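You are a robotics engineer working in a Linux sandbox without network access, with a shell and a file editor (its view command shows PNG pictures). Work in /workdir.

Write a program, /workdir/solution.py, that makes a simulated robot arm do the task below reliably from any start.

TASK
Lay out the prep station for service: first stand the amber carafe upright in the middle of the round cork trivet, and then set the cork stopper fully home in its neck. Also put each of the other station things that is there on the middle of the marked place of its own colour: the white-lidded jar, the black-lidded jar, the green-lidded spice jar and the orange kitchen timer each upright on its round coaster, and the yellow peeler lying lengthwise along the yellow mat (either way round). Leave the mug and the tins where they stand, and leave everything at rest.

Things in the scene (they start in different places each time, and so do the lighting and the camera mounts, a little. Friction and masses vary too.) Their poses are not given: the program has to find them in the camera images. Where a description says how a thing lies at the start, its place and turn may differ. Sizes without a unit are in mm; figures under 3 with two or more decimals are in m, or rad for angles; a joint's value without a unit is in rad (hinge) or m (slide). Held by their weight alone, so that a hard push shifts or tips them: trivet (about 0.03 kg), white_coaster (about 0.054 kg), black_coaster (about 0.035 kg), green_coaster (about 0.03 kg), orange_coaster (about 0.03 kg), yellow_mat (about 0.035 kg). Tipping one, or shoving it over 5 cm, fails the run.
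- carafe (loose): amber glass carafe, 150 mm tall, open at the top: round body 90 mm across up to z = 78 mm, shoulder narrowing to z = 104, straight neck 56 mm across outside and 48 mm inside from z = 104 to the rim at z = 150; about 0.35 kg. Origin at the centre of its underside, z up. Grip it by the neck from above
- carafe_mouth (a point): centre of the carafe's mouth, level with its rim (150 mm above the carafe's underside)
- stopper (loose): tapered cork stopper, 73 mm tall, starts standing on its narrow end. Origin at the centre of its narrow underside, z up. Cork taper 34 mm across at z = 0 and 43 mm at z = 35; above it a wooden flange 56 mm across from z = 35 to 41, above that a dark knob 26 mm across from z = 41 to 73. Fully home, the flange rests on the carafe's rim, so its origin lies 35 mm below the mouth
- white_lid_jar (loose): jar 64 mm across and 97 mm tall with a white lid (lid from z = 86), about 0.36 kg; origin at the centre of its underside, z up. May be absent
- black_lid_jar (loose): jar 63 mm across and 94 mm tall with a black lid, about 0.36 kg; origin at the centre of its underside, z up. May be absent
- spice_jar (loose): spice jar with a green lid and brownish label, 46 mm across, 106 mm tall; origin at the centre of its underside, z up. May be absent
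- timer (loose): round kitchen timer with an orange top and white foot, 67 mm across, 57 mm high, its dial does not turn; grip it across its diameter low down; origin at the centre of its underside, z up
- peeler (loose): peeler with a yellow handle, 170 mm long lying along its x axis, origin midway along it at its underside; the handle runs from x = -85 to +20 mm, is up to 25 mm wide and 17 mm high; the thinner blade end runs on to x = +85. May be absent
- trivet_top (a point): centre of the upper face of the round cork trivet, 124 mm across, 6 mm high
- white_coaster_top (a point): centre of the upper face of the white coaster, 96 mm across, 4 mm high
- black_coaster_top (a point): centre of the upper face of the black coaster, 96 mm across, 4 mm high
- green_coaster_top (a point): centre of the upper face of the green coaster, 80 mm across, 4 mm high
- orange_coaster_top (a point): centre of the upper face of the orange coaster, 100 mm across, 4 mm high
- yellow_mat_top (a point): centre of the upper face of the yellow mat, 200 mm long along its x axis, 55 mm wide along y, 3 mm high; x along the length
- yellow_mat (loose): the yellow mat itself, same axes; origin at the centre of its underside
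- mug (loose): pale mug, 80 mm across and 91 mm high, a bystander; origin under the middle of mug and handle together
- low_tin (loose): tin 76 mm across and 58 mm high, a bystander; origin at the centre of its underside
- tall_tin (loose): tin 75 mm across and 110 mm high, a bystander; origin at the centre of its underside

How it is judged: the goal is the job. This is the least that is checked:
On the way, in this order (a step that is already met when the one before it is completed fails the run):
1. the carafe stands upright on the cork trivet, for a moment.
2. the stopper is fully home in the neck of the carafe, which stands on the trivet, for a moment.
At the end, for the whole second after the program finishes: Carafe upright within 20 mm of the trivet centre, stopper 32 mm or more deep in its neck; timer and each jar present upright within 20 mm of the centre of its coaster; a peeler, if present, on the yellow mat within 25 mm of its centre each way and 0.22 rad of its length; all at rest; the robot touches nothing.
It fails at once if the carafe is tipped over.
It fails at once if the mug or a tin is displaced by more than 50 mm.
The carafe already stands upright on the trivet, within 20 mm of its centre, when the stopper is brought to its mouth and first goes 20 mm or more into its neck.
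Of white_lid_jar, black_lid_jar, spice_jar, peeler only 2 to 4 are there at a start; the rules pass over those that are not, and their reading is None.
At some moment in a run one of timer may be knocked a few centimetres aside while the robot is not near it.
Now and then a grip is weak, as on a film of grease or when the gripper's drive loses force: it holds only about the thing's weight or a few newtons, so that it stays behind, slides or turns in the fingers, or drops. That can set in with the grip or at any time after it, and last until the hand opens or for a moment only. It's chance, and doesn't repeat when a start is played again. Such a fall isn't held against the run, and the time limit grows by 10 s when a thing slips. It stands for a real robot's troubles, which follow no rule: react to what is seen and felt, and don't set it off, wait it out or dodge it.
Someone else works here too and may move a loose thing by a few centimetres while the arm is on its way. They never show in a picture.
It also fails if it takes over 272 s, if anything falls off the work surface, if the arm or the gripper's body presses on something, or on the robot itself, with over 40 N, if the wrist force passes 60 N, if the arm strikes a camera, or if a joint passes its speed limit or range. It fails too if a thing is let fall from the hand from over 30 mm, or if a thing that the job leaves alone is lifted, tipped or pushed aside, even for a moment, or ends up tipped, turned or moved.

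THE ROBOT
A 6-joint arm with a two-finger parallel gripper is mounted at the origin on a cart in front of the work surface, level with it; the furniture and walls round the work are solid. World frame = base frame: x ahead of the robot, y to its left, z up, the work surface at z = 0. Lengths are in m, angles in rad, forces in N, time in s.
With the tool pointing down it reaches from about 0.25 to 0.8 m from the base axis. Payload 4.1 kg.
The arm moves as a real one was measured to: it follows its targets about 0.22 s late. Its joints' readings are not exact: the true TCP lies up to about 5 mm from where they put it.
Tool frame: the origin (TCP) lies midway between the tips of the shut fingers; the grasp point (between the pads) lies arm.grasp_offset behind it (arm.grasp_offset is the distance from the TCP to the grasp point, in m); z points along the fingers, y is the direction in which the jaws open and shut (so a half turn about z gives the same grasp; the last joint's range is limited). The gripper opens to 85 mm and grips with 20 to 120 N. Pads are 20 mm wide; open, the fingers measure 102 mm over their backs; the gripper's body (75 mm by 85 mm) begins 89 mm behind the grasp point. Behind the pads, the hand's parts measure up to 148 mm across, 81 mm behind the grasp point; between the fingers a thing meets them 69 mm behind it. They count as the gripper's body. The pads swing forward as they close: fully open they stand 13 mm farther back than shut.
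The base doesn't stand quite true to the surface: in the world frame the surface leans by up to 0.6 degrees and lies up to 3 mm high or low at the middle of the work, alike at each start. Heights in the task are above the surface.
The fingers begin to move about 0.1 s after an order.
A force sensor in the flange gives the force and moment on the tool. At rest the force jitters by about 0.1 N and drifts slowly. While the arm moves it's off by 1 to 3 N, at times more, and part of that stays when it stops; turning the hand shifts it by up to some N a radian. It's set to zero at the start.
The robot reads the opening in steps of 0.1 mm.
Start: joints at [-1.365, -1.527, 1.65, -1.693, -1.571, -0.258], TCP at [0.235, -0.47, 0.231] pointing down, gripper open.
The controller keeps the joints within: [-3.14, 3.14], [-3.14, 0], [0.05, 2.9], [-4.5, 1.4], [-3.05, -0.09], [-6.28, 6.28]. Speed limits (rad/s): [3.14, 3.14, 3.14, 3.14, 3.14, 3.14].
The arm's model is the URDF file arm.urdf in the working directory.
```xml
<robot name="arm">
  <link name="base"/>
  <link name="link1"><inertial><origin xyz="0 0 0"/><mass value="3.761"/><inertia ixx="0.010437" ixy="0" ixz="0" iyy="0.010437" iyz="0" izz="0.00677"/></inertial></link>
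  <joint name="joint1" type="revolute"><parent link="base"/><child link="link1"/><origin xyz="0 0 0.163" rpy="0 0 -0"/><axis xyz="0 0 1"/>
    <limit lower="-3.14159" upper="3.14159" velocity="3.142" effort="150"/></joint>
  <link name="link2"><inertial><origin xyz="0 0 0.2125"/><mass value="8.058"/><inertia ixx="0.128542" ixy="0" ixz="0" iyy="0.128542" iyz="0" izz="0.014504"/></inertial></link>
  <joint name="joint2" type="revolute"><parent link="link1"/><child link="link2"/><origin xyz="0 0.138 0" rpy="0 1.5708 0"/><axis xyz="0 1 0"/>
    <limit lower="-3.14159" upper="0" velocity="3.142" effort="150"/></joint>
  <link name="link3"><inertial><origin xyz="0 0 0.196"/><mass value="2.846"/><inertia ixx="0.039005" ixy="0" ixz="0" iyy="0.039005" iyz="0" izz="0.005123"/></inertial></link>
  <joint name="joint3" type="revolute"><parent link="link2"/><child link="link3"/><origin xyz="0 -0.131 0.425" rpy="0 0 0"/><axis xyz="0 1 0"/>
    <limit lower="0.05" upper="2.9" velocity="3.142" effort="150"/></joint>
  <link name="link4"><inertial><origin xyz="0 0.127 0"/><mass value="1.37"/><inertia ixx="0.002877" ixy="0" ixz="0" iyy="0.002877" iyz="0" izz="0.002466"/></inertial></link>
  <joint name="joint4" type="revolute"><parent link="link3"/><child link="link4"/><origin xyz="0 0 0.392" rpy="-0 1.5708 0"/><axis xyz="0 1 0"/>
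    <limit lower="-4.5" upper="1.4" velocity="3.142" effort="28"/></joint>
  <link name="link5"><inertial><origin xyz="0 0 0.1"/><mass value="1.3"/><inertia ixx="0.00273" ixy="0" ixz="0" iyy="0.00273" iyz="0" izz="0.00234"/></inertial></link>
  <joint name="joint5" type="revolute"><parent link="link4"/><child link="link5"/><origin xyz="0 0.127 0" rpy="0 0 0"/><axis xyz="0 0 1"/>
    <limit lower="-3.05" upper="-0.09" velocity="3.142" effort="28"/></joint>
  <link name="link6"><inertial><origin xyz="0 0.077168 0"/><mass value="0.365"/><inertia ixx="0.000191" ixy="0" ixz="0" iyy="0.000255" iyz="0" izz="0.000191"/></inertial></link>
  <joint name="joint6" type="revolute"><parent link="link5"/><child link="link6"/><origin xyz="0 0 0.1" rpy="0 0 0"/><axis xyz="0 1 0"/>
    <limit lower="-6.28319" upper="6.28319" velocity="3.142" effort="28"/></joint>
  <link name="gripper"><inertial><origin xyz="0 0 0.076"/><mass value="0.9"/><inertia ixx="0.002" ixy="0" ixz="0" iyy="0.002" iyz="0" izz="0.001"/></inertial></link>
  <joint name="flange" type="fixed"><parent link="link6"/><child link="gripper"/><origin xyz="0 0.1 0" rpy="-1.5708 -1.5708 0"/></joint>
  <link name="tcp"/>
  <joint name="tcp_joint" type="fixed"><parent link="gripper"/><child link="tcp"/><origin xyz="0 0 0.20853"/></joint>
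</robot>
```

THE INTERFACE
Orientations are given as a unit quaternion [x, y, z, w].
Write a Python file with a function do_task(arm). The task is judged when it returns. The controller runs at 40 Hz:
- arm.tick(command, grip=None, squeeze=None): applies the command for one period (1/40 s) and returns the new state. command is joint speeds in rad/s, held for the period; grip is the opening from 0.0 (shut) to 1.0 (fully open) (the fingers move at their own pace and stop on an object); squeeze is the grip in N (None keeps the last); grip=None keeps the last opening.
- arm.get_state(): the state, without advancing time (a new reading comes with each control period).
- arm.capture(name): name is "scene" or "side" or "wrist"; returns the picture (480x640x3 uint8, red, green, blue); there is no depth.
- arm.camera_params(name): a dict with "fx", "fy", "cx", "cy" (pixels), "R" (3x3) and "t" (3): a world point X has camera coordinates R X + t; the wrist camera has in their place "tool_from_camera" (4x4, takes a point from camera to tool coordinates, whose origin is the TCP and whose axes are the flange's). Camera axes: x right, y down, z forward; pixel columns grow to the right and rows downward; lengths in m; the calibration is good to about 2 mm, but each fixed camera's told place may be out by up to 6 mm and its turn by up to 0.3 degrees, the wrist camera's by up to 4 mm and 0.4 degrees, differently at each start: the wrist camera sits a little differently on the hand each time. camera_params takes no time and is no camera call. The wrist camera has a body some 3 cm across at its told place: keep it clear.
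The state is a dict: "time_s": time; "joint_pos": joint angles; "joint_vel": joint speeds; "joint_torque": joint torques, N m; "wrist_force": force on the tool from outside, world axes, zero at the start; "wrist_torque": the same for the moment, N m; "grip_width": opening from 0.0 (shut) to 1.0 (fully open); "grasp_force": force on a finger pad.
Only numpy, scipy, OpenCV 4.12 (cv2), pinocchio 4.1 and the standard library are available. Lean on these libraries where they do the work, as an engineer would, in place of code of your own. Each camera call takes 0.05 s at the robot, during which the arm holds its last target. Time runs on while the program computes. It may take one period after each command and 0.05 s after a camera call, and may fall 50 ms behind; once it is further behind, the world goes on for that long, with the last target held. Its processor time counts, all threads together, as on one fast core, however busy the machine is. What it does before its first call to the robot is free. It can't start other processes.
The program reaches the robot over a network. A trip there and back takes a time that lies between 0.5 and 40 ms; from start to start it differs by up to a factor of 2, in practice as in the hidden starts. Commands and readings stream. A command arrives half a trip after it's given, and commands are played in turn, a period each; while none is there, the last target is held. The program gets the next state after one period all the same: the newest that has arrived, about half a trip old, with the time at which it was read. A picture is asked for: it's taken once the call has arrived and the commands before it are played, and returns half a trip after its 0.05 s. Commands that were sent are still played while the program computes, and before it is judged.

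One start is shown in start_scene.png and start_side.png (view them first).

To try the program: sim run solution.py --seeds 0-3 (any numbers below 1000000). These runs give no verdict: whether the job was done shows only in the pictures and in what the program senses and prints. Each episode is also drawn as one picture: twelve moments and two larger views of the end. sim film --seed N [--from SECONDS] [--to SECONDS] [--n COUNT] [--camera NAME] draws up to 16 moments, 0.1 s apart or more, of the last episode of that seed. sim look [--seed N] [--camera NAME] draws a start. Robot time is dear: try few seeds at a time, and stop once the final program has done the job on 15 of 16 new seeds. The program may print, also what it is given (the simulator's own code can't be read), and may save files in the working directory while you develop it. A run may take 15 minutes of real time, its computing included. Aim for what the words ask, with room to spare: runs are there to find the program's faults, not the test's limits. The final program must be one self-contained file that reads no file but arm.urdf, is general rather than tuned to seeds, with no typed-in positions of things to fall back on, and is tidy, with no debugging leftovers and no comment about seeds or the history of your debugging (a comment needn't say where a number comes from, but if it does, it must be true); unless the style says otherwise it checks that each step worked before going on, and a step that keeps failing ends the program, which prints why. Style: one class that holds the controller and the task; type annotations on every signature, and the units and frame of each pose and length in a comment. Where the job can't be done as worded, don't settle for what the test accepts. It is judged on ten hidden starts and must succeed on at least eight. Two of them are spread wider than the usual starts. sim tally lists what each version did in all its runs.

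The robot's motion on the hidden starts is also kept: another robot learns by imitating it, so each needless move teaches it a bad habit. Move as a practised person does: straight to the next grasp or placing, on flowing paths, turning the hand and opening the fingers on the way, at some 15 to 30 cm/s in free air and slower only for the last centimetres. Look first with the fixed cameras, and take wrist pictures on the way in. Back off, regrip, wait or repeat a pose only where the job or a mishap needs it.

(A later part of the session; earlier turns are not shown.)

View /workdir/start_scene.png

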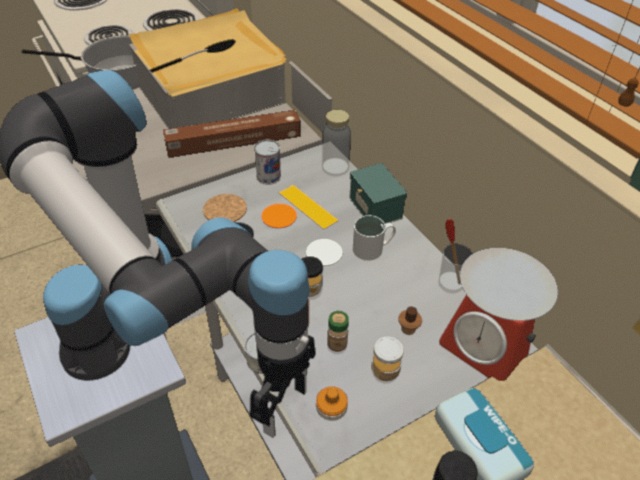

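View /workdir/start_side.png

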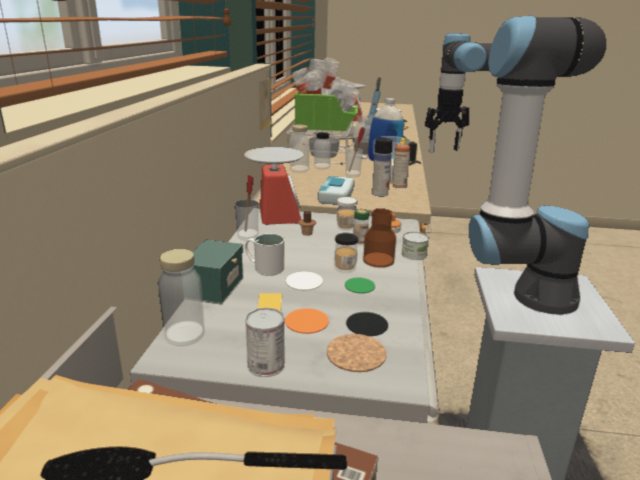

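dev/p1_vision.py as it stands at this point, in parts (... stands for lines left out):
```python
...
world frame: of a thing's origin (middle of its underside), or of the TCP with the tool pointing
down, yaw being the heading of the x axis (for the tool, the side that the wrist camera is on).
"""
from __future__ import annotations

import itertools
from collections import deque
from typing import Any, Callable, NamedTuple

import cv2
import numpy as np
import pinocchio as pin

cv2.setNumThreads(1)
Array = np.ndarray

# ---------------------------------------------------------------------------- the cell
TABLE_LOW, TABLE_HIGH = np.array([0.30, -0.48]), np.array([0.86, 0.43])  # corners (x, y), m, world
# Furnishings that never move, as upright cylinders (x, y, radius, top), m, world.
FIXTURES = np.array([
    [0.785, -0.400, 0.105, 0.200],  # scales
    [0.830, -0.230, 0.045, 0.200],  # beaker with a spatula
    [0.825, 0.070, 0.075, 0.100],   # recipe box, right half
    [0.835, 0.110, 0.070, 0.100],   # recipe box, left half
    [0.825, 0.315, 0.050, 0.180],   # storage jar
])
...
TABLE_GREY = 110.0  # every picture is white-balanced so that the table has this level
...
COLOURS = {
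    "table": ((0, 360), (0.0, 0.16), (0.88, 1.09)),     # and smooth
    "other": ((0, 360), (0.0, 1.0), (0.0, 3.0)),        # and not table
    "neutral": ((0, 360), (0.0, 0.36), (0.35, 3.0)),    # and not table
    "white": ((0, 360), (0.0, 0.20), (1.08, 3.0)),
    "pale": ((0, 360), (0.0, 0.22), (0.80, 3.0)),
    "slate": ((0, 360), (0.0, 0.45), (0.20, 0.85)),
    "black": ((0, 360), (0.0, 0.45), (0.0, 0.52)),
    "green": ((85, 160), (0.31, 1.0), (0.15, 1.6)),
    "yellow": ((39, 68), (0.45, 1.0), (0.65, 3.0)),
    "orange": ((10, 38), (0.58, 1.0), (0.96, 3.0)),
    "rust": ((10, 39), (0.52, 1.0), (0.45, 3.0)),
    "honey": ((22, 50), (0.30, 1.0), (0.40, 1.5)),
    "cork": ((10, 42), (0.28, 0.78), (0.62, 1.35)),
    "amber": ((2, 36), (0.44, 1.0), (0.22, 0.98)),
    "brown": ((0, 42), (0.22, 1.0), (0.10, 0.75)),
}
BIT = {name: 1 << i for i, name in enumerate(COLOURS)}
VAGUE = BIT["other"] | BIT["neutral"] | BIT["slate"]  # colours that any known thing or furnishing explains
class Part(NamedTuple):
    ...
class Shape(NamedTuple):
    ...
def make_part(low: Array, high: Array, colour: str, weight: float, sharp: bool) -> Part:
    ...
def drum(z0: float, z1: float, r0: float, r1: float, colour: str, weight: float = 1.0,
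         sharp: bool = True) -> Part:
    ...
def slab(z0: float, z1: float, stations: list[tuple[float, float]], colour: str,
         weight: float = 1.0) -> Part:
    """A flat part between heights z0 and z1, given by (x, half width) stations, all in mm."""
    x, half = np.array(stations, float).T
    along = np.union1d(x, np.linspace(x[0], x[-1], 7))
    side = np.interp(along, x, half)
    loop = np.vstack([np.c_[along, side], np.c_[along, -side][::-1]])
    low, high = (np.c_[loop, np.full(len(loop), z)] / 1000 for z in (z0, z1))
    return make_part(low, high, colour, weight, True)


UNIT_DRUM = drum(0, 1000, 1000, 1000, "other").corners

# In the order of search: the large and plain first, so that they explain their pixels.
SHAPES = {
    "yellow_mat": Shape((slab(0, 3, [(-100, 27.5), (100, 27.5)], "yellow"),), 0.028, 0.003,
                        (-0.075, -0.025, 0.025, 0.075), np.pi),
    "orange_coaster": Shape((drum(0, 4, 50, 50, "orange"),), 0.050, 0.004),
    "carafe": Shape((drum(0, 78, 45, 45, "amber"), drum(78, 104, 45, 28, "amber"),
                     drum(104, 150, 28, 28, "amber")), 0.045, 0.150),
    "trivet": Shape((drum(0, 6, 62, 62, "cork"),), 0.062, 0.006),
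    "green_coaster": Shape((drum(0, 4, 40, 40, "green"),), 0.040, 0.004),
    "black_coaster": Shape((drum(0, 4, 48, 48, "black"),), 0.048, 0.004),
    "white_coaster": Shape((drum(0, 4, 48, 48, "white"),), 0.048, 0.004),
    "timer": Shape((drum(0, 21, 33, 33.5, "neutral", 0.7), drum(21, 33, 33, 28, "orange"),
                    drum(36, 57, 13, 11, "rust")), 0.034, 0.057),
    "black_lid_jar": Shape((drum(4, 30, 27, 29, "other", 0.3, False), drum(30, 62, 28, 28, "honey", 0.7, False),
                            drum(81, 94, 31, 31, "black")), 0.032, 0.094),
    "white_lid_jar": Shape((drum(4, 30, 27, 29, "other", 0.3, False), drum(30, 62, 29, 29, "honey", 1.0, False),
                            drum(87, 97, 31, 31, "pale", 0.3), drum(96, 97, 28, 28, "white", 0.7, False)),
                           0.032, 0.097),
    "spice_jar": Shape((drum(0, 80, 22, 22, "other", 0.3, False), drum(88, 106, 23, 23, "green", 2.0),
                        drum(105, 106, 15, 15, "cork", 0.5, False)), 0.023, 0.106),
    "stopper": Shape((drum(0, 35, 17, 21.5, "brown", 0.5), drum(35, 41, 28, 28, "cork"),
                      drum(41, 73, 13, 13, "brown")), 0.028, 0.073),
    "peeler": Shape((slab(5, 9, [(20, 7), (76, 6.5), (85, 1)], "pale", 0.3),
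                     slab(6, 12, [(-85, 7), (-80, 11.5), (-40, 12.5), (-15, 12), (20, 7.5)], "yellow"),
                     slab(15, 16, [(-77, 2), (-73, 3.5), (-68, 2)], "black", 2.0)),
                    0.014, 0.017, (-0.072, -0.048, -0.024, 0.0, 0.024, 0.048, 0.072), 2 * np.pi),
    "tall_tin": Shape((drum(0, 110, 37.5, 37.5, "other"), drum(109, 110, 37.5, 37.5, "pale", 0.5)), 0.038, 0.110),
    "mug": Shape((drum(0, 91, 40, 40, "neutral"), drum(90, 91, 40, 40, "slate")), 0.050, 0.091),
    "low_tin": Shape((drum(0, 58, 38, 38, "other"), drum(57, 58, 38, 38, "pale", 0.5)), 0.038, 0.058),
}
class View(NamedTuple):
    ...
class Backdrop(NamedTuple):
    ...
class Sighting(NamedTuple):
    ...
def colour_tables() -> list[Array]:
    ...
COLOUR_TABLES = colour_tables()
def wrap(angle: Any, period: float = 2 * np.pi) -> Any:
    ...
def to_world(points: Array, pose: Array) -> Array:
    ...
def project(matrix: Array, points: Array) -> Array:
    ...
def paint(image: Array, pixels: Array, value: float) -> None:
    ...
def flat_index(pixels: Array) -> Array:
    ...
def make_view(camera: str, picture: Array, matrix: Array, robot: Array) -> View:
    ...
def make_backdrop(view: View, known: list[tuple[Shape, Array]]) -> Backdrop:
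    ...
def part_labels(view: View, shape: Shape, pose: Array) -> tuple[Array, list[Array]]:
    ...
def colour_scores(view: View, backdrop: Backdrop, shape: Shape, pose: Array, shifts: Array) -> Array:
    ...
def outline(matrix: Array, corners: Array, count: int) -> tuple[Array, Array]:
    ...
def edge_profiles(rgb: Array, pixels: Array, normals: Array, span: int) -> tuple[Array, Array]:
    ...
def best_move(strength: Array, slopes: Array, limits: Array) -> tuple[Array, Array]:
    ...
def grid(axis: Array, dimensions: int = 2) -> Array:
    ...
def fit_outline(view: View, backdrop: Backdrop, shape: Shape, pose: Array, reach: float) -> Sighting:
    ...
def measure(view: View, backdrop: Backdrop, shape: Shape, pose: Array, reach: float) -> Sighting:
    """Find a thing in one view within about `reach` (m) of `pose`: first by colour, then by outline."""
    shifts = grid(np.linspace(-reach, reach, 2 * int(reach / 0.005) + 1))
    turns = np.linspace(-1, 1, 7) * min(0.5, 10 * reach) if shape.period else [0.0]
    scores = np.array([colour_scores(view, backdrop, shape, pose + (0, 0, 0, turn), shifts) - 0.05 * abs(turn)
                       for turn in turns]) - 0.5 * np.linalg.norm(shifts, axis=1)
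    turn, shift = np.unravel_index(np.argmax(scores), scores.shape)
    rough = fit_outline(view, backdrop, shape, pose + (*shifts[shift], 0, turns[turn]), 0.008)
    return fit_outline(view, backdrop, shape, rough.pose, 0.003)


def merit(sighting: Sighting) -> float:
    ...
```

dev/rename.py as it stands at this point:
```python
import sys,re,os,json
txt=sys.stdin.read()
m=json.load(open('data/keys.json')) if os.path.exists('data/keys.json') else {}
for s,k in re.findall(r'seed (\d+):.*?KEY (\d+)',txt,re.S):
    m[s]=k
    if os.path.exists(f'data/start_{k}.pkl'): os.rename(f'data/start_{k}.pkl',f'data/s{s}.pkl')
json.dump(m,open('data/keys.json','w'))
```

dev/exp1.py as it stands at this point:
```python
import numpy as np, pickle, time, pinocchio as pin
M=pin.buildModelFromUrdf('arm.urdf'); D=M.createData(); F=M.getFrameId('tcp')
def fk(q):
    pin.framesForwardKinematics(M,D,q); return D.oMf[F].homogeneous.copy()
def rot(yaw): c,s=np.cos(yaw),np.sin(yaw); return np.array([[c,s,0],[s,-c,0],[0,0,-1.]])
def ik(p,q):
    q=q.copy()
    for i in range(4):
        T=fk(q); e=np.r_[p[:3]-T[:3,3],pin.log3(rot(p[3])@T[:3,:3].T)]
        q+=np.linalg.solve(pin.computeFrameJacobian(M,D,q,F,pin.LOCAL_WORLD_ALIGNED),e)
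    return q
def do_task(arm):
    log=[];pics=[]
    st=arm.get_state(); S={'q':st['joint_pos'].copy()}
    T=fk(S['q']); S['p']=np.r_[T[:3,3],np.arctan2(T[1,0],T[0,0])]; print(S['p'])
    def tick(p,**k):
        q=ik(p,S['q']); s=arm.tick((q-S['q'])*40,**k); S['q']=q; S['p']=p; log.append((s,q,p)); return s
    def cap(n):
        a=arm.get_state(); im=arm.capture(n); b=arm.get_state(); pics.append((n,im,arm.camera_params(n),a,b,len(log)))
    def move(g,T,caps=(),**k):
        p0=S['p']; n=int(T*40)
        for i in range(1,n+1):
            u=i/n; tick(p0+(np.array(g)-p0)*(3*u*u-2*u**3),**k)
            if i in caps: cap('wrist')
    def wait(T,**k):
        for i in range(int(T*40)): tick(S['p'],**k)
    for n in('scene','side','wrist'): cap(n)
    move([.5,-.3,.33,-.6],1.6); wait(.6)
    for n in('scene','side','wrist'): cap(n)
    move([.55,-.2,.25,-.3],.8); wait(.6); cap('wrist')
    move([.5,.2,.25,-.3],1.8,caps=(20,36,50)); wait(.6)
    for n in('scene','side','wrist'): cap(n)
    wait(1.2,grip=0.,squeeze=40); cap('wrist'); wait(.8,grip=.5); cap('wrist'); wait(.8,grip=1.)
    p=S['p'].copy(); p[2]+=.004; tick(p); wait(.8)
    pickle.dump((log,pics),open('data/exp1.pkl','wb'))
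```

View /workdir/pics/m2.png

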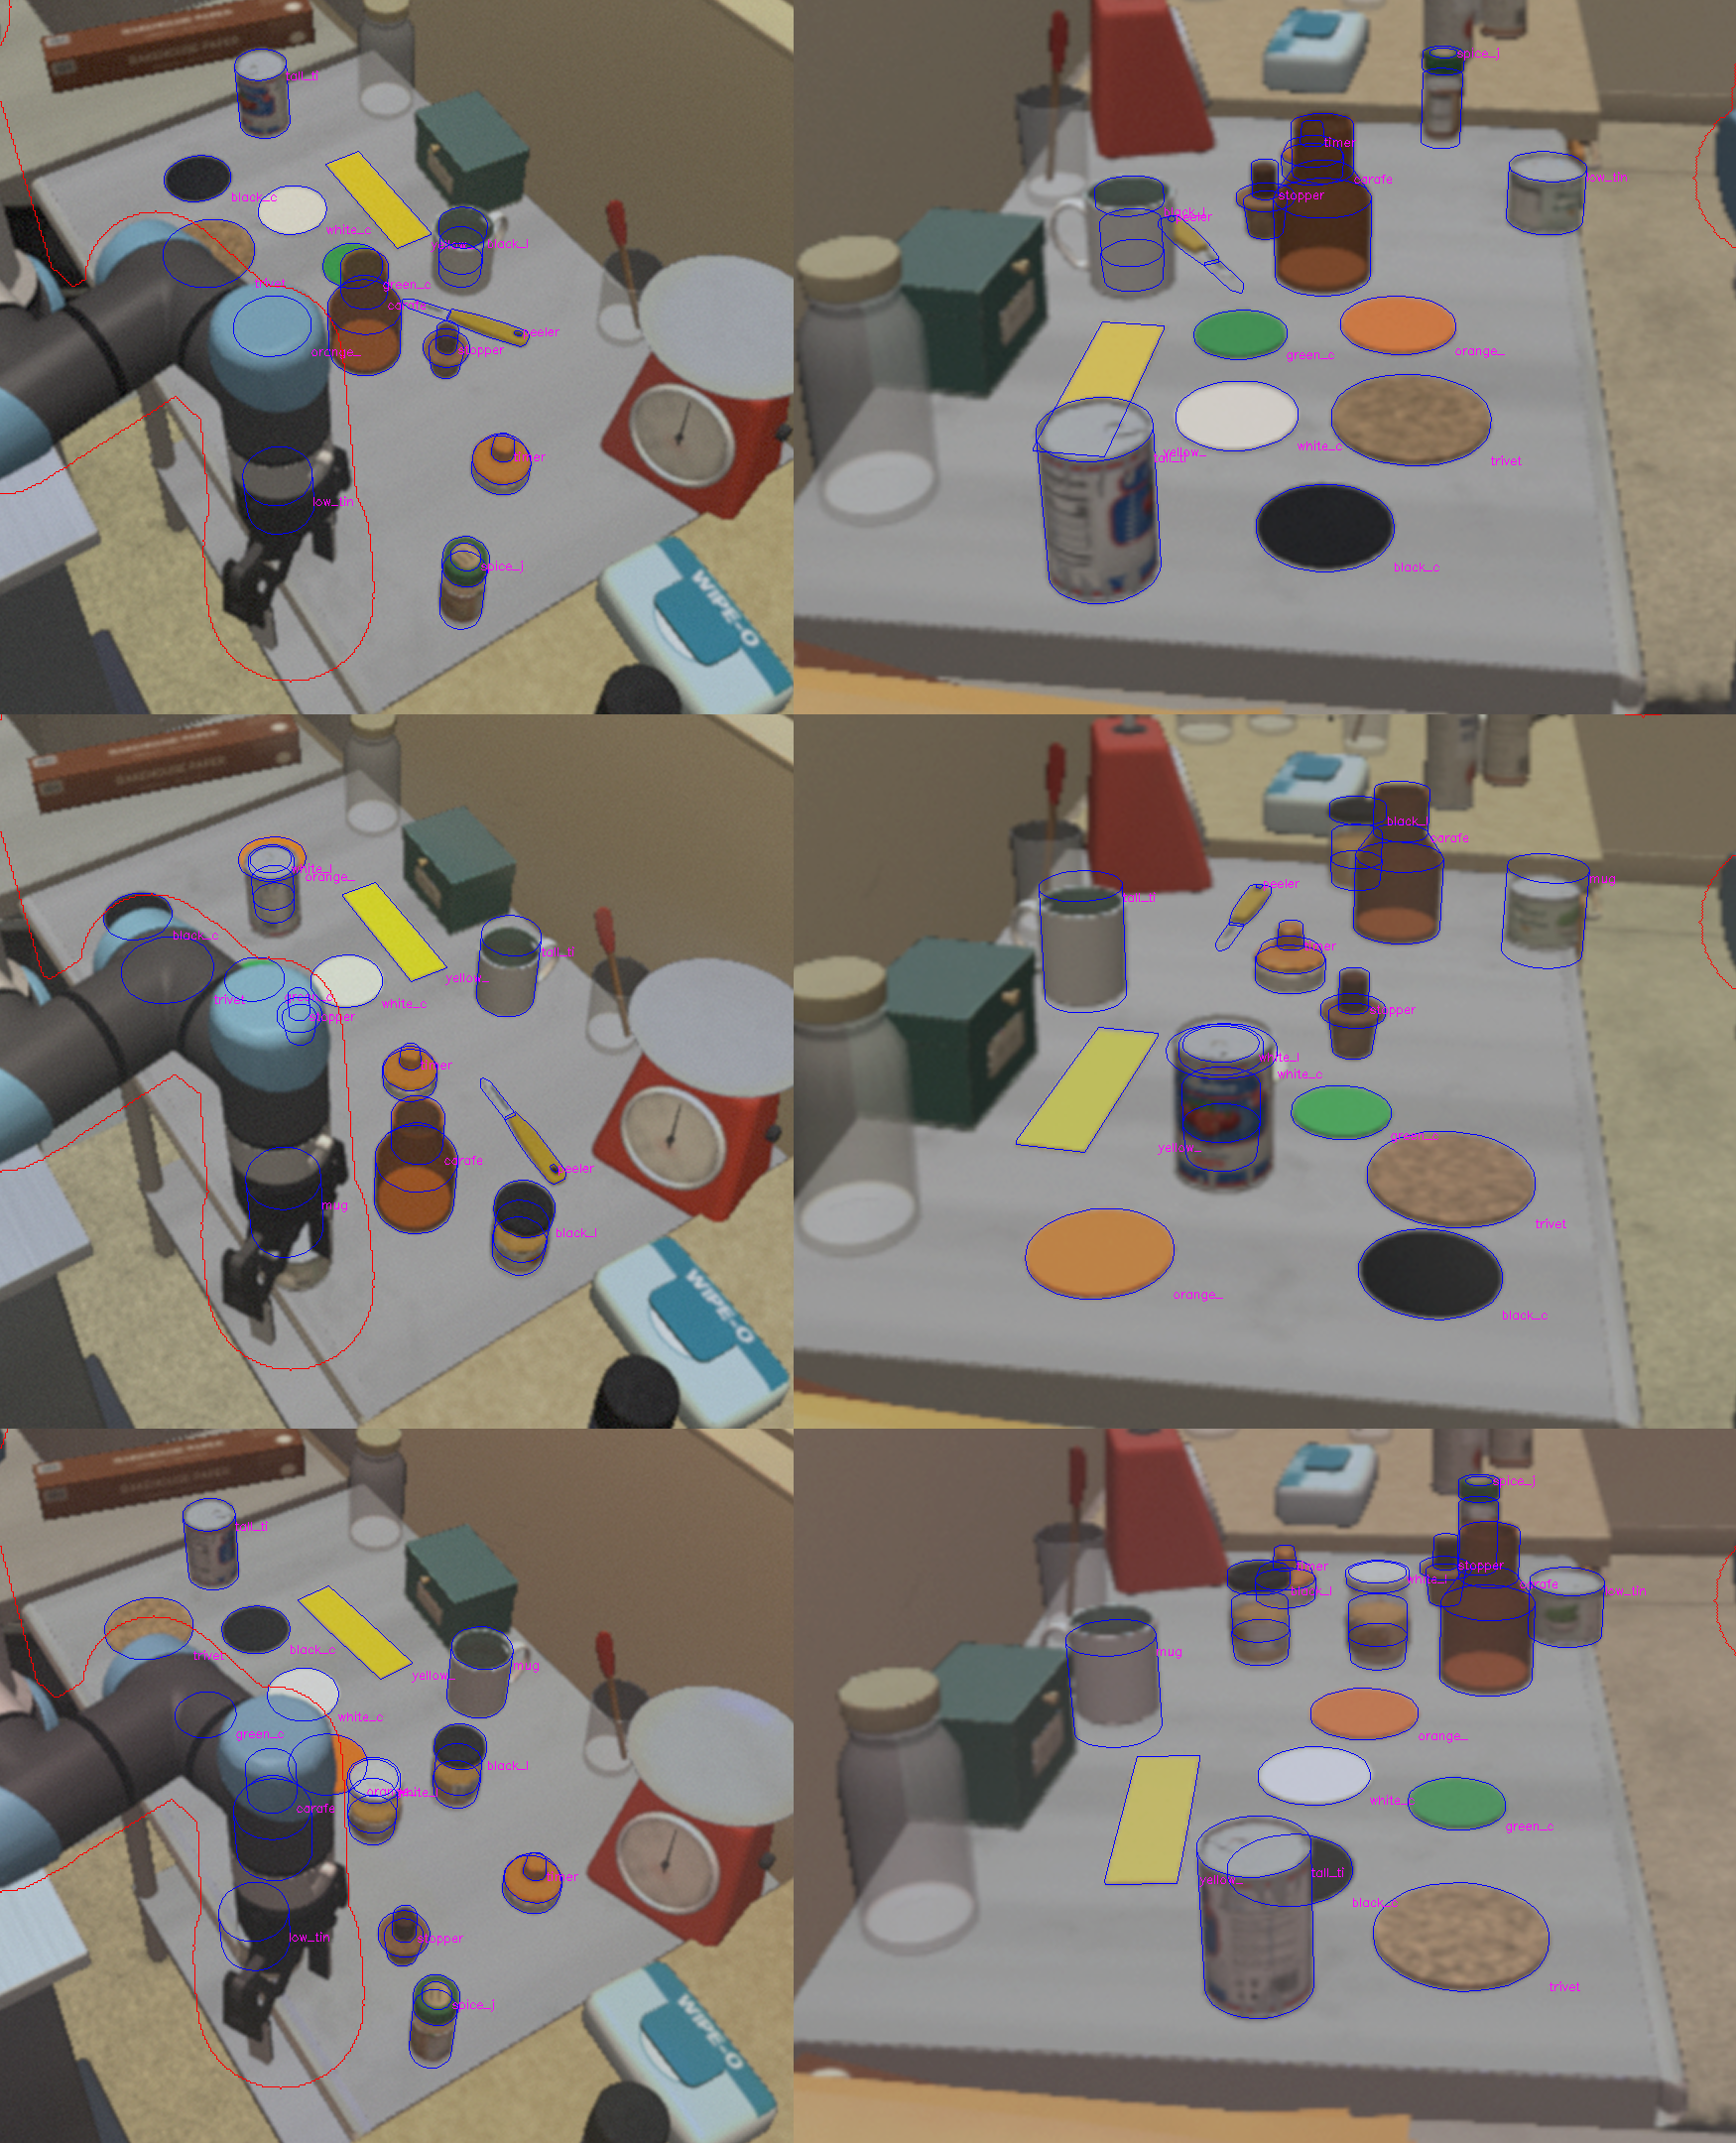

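```bash
cd /workdir; python - <<'E'
s=open('dev/p1_vision.py').read()
import re
a=s.index('    "tall_tin": Shape'); b=s.index('    "low_tin": Shape')
blk=s[a:b]; s=s[:a]+s[b:]
s=s.replace('    "timer": Shape',blk+'    "timer": Shape')
s=s.replace("turns[turn]), 0.008)","turns[turn]),\n                        0.008 if view.camera == \"wrist\" else 0.014)")
s=s.replace("from typing import Any, Callable, NamedTuple","from typing import Any, Callable, Iterator, NamedTuple")
s=s.replace("# Furnishings that never","SURFACE = np.array([0.0, 0.0, 0.0])  # its height is SURFACE @ (x, y, 1), m, world\n# Furnishings that never")
s=s.replace("0.050, 0.091)","0.042, 0.091)")
open('dev/p1_vision.py','w').write(s)
E
cat > dev/p2_robot.py <<'E'


def surface(xy: Array) -> float:
    """The height (m, world) of the work surface at (x, y)."""
    return float(SURFACE[:2] @ xy[:2] + SURFACE[2])


def fuse(views: list[View], sightings: list[Sighting]) -> Array:
    """One pose (world) from several sightings; a view from low down tells little about distance."""
    information, pull, yaws = 1e-9 * np.eye(2), 1e-9 * sightings[0].pose[:2], []
    for view, sighting in zip(views, sightings):
        ray = sighting.pose[:3] - view.eye
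        ray /= np.linalg.norm(ray)
        trust = max(merit(sighting), 0.01) ** 2
        weight = trust * (np.eye(2) - np.outer(ray[:2], ray[:2]))
        information, pull = information + weight, pull + weight @ sighting.pose[:2]
        yaws.append((trust * ray[2] ** 2, sighting.pose[3]))
    return np.r_[np.linalg.solve(information, pull), sightings[0].pose[2], max(yaws)[1]]


# ---------------------------------------------------------------------------- the hand and its paths
RATE = 40.0             # Hz
FULL_OPENING = 0.085    # m
SQUEEZE = 35.0          # N
CRUISE, CLIMB, NEAR, CREEP = 0.26, 0.18, 0.09, 0.012    # m/s
TURN_RATE = 1.3         # rad/s
HEADROOM = 0.028        # m kept between what is moved and whatever it passes over
# The arm's outline as capsules: joint number, two ends (m, that joint's frame), radius (m).
LINKS = (
    (1, (0, 0, -0.16), (0, 0, 0.03), 0.075), (2, (0, -0.1, 0), (0, 0.03, 0), 0.065),
    (2, (0, 0, 0), (0, 0, 0.425), 0.06), (3, (0, 0.16, 0), (0, 0, 0), 0.065),
    (3, (0, 0, 0), (0, 0, 0.392), 0.05), (4, (0, -0.02, 0), (0, 0.127, 0), 0.048),
    (5, (0, 0, -0.03), (0, 0, 0.1), 0.048), (6, (0, -0.03, 0), (0, 0.25, 0), 0.05),
    (6, (0, 0.25, 0), (0, 0.28, 0), 0.04),
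)


class Grip(NamedTuple):
    """How a thing is taken and where it belongs; lengths in m, in the thing's frame."""
    place: str
    width: float                        # between the pads
    opening: float                      # of the fingers on the way in
    height: float                       # of the TCP
    weight: float                       # N, about
    along: tuple[float, ...] = (0.0,)   # x at which it may be taken, the best first


GRIPS = {
    "carafe": Grip("trivet", 0.056, 0.085, 0.107, 3.5),
    "stopper": Grip("carafe", 0.026, 0.054, 0.047, 0.3),
    "peeler": Grip("yellow_mat", 0.025, 0.050, 0.003, 0.4, (-0.028, -0.012, -0.046)),
    "spice_jar": Grip("green_coaster", 0.046, 0.075, 0.056, 1.5),
    "white_lid_jar": Grip("white_coaster", 0.064, 0.085, 0.046, 3.5),
    "black_lid_jar": Grip("black_coaster", 0.063, 0.085, 0.046, 3.5),
    "timer": Grip("orange_coaster", 0.067, 0.085, 0.002, 1.0),
}
OPTIONAL = ("peeler", "spice_jar", "white_lid_jar", "black_lid_jar")
MARGINS = {"mug": 0.05, "tall_tin": 0.03, "low_tin": 0.03}  # m kept from them; the mug has a handle
STOPPER_DEPTH = 0.035   # m, from the carafe's rim down to the stopper's origin when it is home


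def smoothing_taps() -> Array:
    """Weights, oldest first, that round a path's corners and lead the arm by part of its lag."""
    bell = np.hanning(24) / np.hanning(24).sum()
    return bell - 0.10 * RATE * np.gradient(np.pad(bell, 1))[1:-1]


TAPS = smoothing_taps() / smoothing_taps().sum()


def hand_axes(pose: Array) -> Array:
    """The axes (columns, world) of the hand frame: the tool frame turned so that its z points to the wrist."""
    return pin.rpy.rpyToMatrix(0.0, pose[4], pose[3])


def swing_back(opening: float) -> float:
    """How far (m) the fingertips stand behind the TCP at an opening (m)."""
    return 0.0572 - np.sqrt(0.0572 ** 2 - max(opening / 2 - 0.006, 0) ** 2)


def hand_bulk(opening: float) -> Array:
    """The hand as blobs (x, y, z, radius, half height), m, hand frame, at an opening (m)."""
    pad, tip = opening / 2, swing_back(opening)
    half = np.array([
        [0.005, pad + 0.004, tip + 0.007, 0.007, 0.007],    # fingertip
        [0.010, pad + 0.008, tip + 0.046, 0.011, 0.008],    # inner link
        [0.005, pad + 0.021, tip + 0.051, 0.011, 0.008],    # outer link
        [0.005, 0.038 + 0.3 * opening, 0.080, 0.011, 0.012],
        [0.005, 0.052 + 0.1 * opening, 0.104, 0.013, 0.012],
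    ])
    fingers = [half * (x, y, 1, 1, 1) for x in (-1, 1) for y in (-1, 1)]
    return np.vstack(fingers + [
        [0.0, 0.0, 0.140, 0.048, 0.034],        # body
        [0.077, 0.024, 0.190, 0.028, 0.028],    # camera
        [0.040, 0.012, 0.200, 0.030, 0.030],    # its bracket
        [0.0, 0.0, 0.240, 0.050, 0.050],        # wrist
        [0.0, 0.0, 0.330, 0.065, 0.065],
    ])


def columns(shape: Shape, pose: Array) -> Array:
    """A thing at `pose` as upright cylinders (x, y, radius, top), m, in the frame of that pose."""
    if shape.period:
        centres = to_world(np.array([(x, 0, shape.height) for x in shape.spine]), pose)
        return np.insert(centres, 2, shape.radius, axis=1)
    steps = {(round(part.corners[:, 0].max(), 3), part.corners[:, 2].max()) for part in shape.parts}
    steps.add((shape.radius, shape.parts[0].corners[:, 2].max()))
    return np.array([(pose[0], pose[1], radius, pose[2] + top) for radius, top in steps
                     if not any(r >= radius and z >= top and (r, z) != (radius, top) for r, z in steps)])


def clearances(bulk: Array, poses: Array, obstacles: Array) -> tuple[Array, Array]:
    """The level gap and the free height (m) between each blob and each obstacle at each hand pose.

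    Both have the shape of `poses` with its last axis replaced by (blobs, obstacles).
    """
    x, y, z, yaw, lean = np.moveaxis(poses.astype(np.float32)[..., None], -2, 0)
    bulk, obstacles = bulk.astype(np.float32), obstacles.astype(np.float32)
    ahead = bulk[:, 0] * np.cos(lean) + bulk[:, 2] * np.sin(lean)
    x = x + ahead * np.cos(yaw) - bulk[:, 1] * np.sin(yaw)
    y = y + ahead * np.sin(yaw) + bulk[:, 1] * np.cos(yaw)
    z = z + bulk[:, 2] * np.cos(lean) - bulk[:, 0] * np.sin(lean) - bulk[:, 4]
    gap = np.sqrt((x[..., None] - obstacles[:, 0]) ** 2 + (y[..., None] - obstacles[:, 1]) ** 2)
    return gap - bulk[:, 3:4] - obstacles[:, 2], z[..., None] - obstacles[:, 3]


def crowding(bulk: Array, poses: Array, obstacles: Array) -> Array:
    """For each hand pose, how tight it is: 0 with room all round, above about 2 if it would touch."""
    gap, free = clearances(bulk, poses, obstacles)
    room = np.maximum(gap, free).min(axis=1)
    return np.sum(np.maximum(1 - room / obstacles[:, 4], 0) ** 2 + 300 * np.maximum(0.005 - room, 0), axis=1)


def arch(floor: Array) -> Array:
    """The lowest concave profile that nowhere lies under `floor`, whose samples are evenly spaced."""
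    index = np.arange(len(floor))
    first, last = np.triu_indices(len(floor), 1)
    share = (index[:, None] - first) / (last - first)
    chords = floor[first] + share * (floor[last] - floor[first])
    return np.where((share >= 0) & (share <= 1), chords, -np.inf).max(axis=1)


def find_path(start: Array, goal: Array, bulk: Array, obstacles: Array, height_cost: float) -> Array:
    """Hand poses (world) along a bow from above `start` to above `goal` that clears the obstacles.

    A metre of extra height costs as much as `height_cost` metres of detour.
    """
    share = np.linspace(0, 1, 25)
    line = start + share[:, None] * (goal - start)
    span = goal[:2] - start[:2]
    length = np.linalg.norm(span)
    bows = grid(np.linspace(-0.42, 0.42, 7)) @ np.array([3 * share * (1 - share) ** 2, 3 * share ** 2 * (1 - share)])
    paths = line + bows[..., None] * np.array([-span[1], span[0], 0, 0, 0])
    gap, free = clearances(bulk, paths, obstacles)
    # What stands close beside either end needs no more room than it has there.
    ends = np.where(gap[:, [0, -1]] > 0.003, gap[:, [0, -1]] - 0.002, 1.0)
    away = (0.25 * length * share[:, None, None]).astype(np.float32)
    margin = np.minimum(np.minimum(ends[:, :1] + away, ends[:, 1:] + away[::-1]), obstacles[:, 4].astype(np.float32))
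    lift = np.where(gap < margin, HEADROOM - free, 0).max(axis=(2, 3)).clip(0)
    lift = np.maximum(lift, min(0.015, 0.06 * length) * np.sin(np.pi * share))
    radius = np.linalg.norm(paths[..., :2], axis=2)
    outside = np.maximum(min(0.34, radius[0, 0], radius[0, -1]) - radius, 0) + np.maximum(radius - 0.78, 0)
    cost = (np.linalg.norm(np.diff(paths[..., :2], axis=1), axis=2).sum(axis=1) + 0.1 * length * np.abs(bows).max(axis=1)
            + height_cost * lift.max(axis=1) + 20 * outside.max(axis=1))
    best = np.argmin(cost)
    paths[best, :, 2] = arch(line[:, 2] + lift[best])
    return paths[best]


def box(low: tuple[float, float, float], high: tuple[float, float, float]) -> Array:
    """The corners of a box with the given opposite corners."""
    return np.array(list(itertools.product(*zip(low, high))))


def finger_boxes(opening: float) -> list[Array]:
    """The corners (m, tool frame) of boxes round the fingers and their links at an opening (m)."""
    pad, tip = opening / 2, -swing_back(opening)
    boxes = (box((-0.012, pad - 0.001, tip + 0.002), (0.013, pad + 0.010, tip - 0.050)),
             box((-0.010, pad, tip - 0.030), (0.010, pad + 0.018, tip - 0.060)),
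             box((-0.020, pad - 0.003, tip - 0.040), (0.021, pad + 0.033, tip - 0.080)),
             box((-0.020, pad / 3, -0.075), (0.021, 0.075, -0.110)))
    return [corners * (1, side, 1) for corners in boxes for side in (-1, 1)]


def mount_error(picture: Array, matrix: Array, opening: float) -> Array:
    """How far (m, tool frame) the wrist camera sits from its told place, going by the two pads.

    `matrix` takes the tool frame to pixels as told; `opening` is in m.
    """
    pad, tip = opening / 2, -swing_back(opening)
    pads = [box((-0.010, side * pad, tip), (0.010, side * (pad + 0.001), tip - 0.0375)) for side in (-1, 1)]
    rims = [outline(matrix, corners, 60) for corners in pads]
    points, normals = (np.vstack(arrays) for arrays in zip(*rims))
    bright = cv2.LUT(picture, (255 * np.linspace(0, 1, 256) ** 0.6).astype(np.uint8))
    shift = np.zeros(3)
    for reach in (0.007, 0.002, 0.001):
        pixels = project(matrix, points + shift)
        slopes = np.column_stack([np.sum((project(matrix, points + shift + step) - pixels) * normals, axis=1)
                                  for step in 1e-4 * np.eye(3)]) / 1e-4
        strength, inside = edge_profiles(bright, pixels, normals, int(np.abs(slopes).sum(axis=1).max() * reach) + 2)
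        strength *= np.where(picture.reshape(-1, 3)[flat_index(inside)].max(axis=2) < 60, 1.0, 0.3)
        strength = cv2.blur(strength, (5 if reach > 0.005 else 1, 1))
        shift += best_move(strength, slopes, np.full(3, reach))[0]
    return -shift


def lens(params: dict[str, Any]) -> Array:
    """A camera's 3x3 intrinsic matrix, pixels."""
    return np.array([[params["fx"], 0, params["cx"]], [0, params["fy"], params["cy"]], [0, 0, 1]])
E
cat > dev/caltest.py <<'E'
import sys,pickle,time,numpy as np,cv2
exec(open('dev/p1_vision.py').read()+open('dev/p2_robot.py').read())
np.set_printoptions(precision=1,suppress=True,linewidth=170)
ims=[]
for s in range(24):
    d=pickle.load(open(f'data/s{s}.pkl','rb')); w,p=d['wrist']; P=lens(p)@np.linalg.inv(p['tool_from_camera'])[:3]
    t=time.time(); e=mount_error(w,P,.085); print(s,e*1000,round(time.time()-t,3))
    im=cv2.resize((255*(w/255)**.6).astype('u1'),None,fx=2,fy=2)
    for sd in(-1,1):
        c=box((-.01,sd*.0425,-swing_back(.085)),(.01,sd*.0435,-swing_back(.085)-.0375))-e
        cv2.polylines(im,[cv2.convexHull(np.rint(project(P,c)*2+.5).astype('i4'))],True,(255,0,0))
    ims.append(np.hstack([im[540:920,440:560],im[540:920,940:1200]]))
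cv2.imwrite('pics/a.png',np.vstack([np.hstack(ims[i:i+5]) for i in range(0,20,5)])[...,::-1])
log,pics=pickle.load(open('data/exp1.pkl','rb'))
for k,o in((-3,.085),(-1,.0425),(6,.085),(5,.085)):
    w,p=pics[k][1:3]; print(mount_error(w,lens(p)@np.linalg.inv(p['tool_from_camera'])[:3],o)*1000)
print(TAPS*100, [swing_back(x)*1000 for x in(0,.026,.064,.085)])
E
python dev/caltest.py
```

View /workdir/pics/a.png

```text
0 [ 1.3 -1.3  2.4] 0.013
1 [1.1 2.7 3.1] 0.012
2 [ 2.4 -0.7  2. ] 0.01
3 [-0.7 -0.2  3.8] 0.009
4 [-1.3 -0.2 -0.4] 0.009
5 [-3.3 -1.1  1.2] 0.009
6 [-0.5 -1.3  5. ] 0.009
7 [-0.5  0.9  3.4] 0.009
8 [0.7 1.3 3.6] 0.009
9 [-0.7 -1.8  3.5] 0.009
10 [1.8 2.4 0.3] 0.009
11 [ 2.6 -1.3  1.3] 0.008
12 [-1.8  0.2  5. ] 0.009
13 [-0.4 -2.2  4.1] 0.009
14 [ 1.1 -0.8  2.7] 0.011
15 [-0.9  3.6  5. ] 0.009
16 [1.7 0.5 4.5] 0.008
17 [-2.7  0.5  5.5] 0.008
18 [ 1.8 -0.5  0.7] 0.008
19 [0.6 2.  2.9] 0.008
20 [-0.6 -0.3  3.6] 0.008
21 [-1.8 -0.4  3.6] 0.008
22 [ 0.7 -0.7  1.3] 0.008
23 [ 0.6 -0.6  5.8] 0.009
[ 1.5 -1.1  3.6]
[ 2.  -1.5  2.5]
[ 1.3 -1.3  3.6]
[ 1.5 -1.1  3.2]
[-0.3 -1.1 -1.8 -2.  -1.8 -1.1 -0.   1.4  3.   4.8  6.5  8.   9.3 10.2 10.7 10.7 10.2  9.3  8.1  6.5  4.8  3.1  1.4  0.3] [np.float64(0.0), np.float64(0.4299374670064318), np.float64(6.250613350109894), np.float64(13.159223440089074)]
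```

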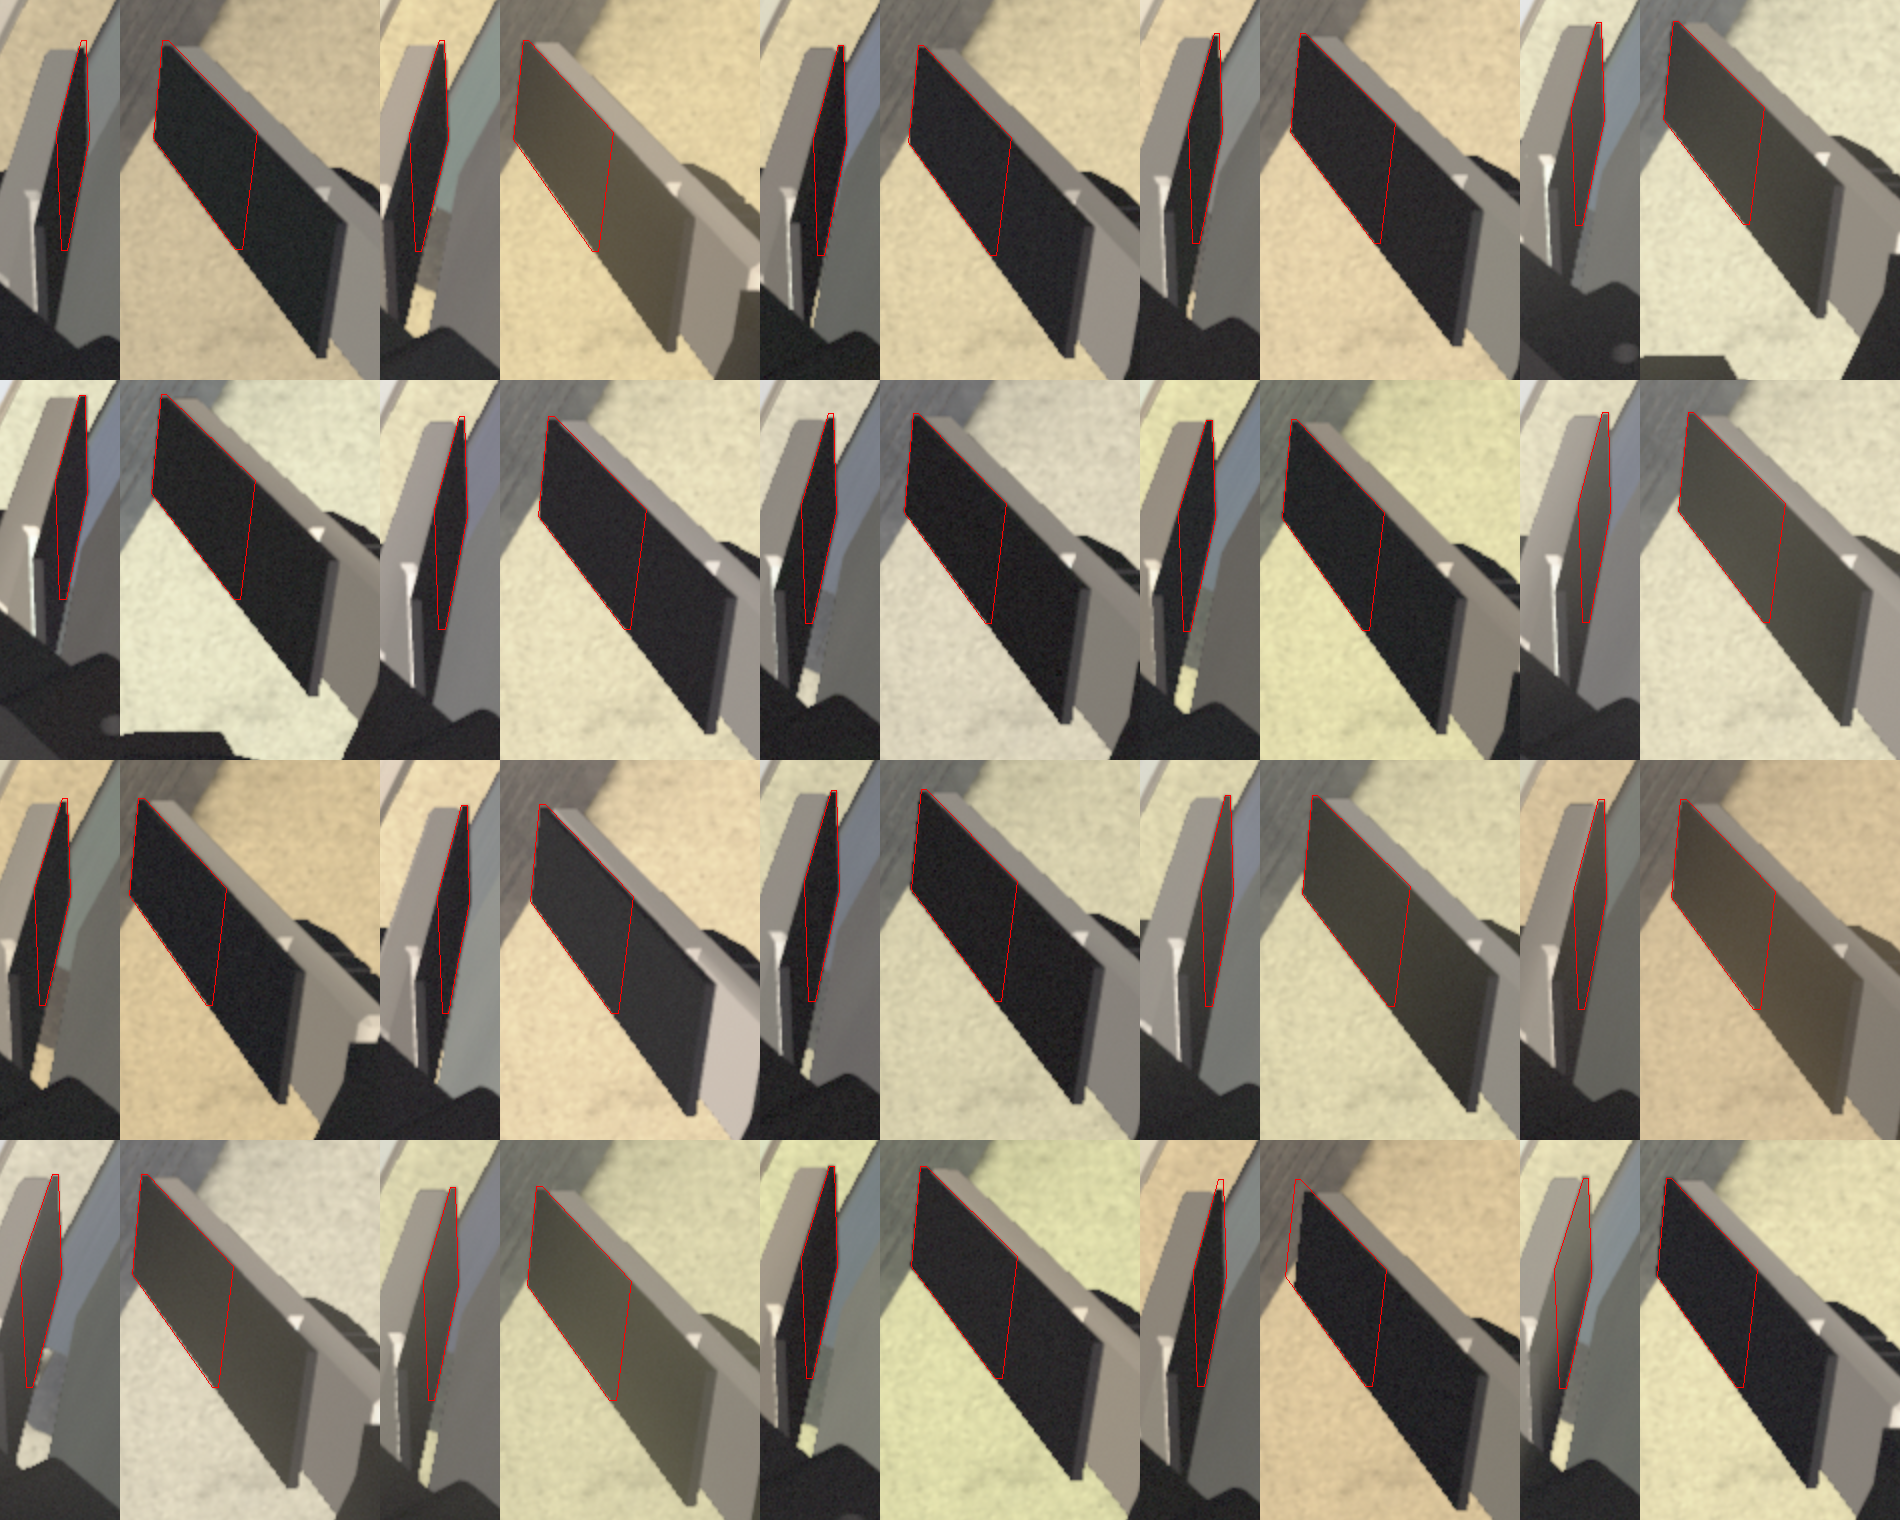

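```bash
cd /workdir; python - <<'E'
s=open('dev/p2_robot.py').read()
a=s.index('        [0.010, pad + 0.008'); b=s.index('    ])\n    fingers')
s=s[:a]+'''        [0.003, pad + 0.007, tip + 0.057, 0.009, 0.012],    # rib on the finger's back
        [0.010, pad + 0.004, tip + 0.088, 0.011, 0.012],    # inner link
        [0.005, pad + 0.021, tip + 0.090, 0.011, 0.010],    # outer link
        [0.005, 0.040 + 0.27 * opening, 0.122, 0.011, 0.012],
        [0.005, 0.052 + 0.10 * opening, 0.146, 0.013, 0.012],
'''+s[b:]
a=s.index('    boxes = (box'); b=s.index('    return [corners * (1, side')
s=s[:a]+'''    boxes = (box((-0.012, pad - 0.001, tip + 0.001), (0.012, pad + 0.009, tip - 0.085)),
             box((-0.008, pad, tip - 0.044), (0.008, pad + 0.016, tip - 0.085)),
             box((-0.020, pad - 0.008, tip - 0.080), (0.021, pad + 0.033, tip - 0.110)),
             box((-0.020, pad / 3, -0.112), (0.021, 0.075, -0.130)))
'''+s[b:]
s=s.replace("tip - 0.0375","tip - PAD_LENGTH").replace("SQUEEZE = 35.0","PAD_LENGTH = 0.066      # m\nSQUEEZE = 35.0")
s=s.replace("    shift = np.zeros(3)\n","    shift = np.zeros(3)\n")
open('dev/p2_robot.py','w').write(s)
E
cat > dev/caltest2.py <<'E'
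import sys,pickle,time,numpy as np,cv2
exec(open('dev/p1_vision.py').read()+open('dev/p2_robot.py').read().replace("shift += best_move(strength, slopes, np.full(3, reach))[0]","m,f=best_move(strength, slopes, np.full(3, reach)); shift+=m").replace("return -shift","return np.r_[-shift,f.mean()/10]"))
np.set_printoptions(precision=1,suppress=True,linewidth=170)
D=[pickle.load(open(f'data/s{s}.pkl','rb'))['wrist'] for s in range(24)]
for PAD_LENGTH in(.063,.064,.065,.066,.067,.068,.069):
    e=np.array([mount_error(w,lens(p)@np.linalg.inv(p['tool_from_camera'])[:3],.085) for w,p in D])*1000
    print(PAD_LENGTH,e.mean(0),e.std(0))
E
python dev/caltest2.py
```

```text
0.063 [ 0.1  0.   2.1 75.9] [1.6 1.4 1.6 3.1]
0.064 [ 0.1  0.   1.1 72.8] [1.5 1.4 1.6 3.1]
0.065 [ 0.1  0.   0.2 71.3] [1.6 1.4 1.7 3.2]
0.066 [ 0.   0.  -0.7 70.4] [1.5 1.4 1.6 3.2]
0.067 [ 0.1 -0.  -0.9 67.9] [1.5 1.4 2.3 3.9]
0.068 [ 0.   0.  -1.3 66.9] [1.6 1.4 2.8 4.2]
0.069 [ 0.   0.  -1.8 66. ] [1.6 1.4 3.1 3.4]
```

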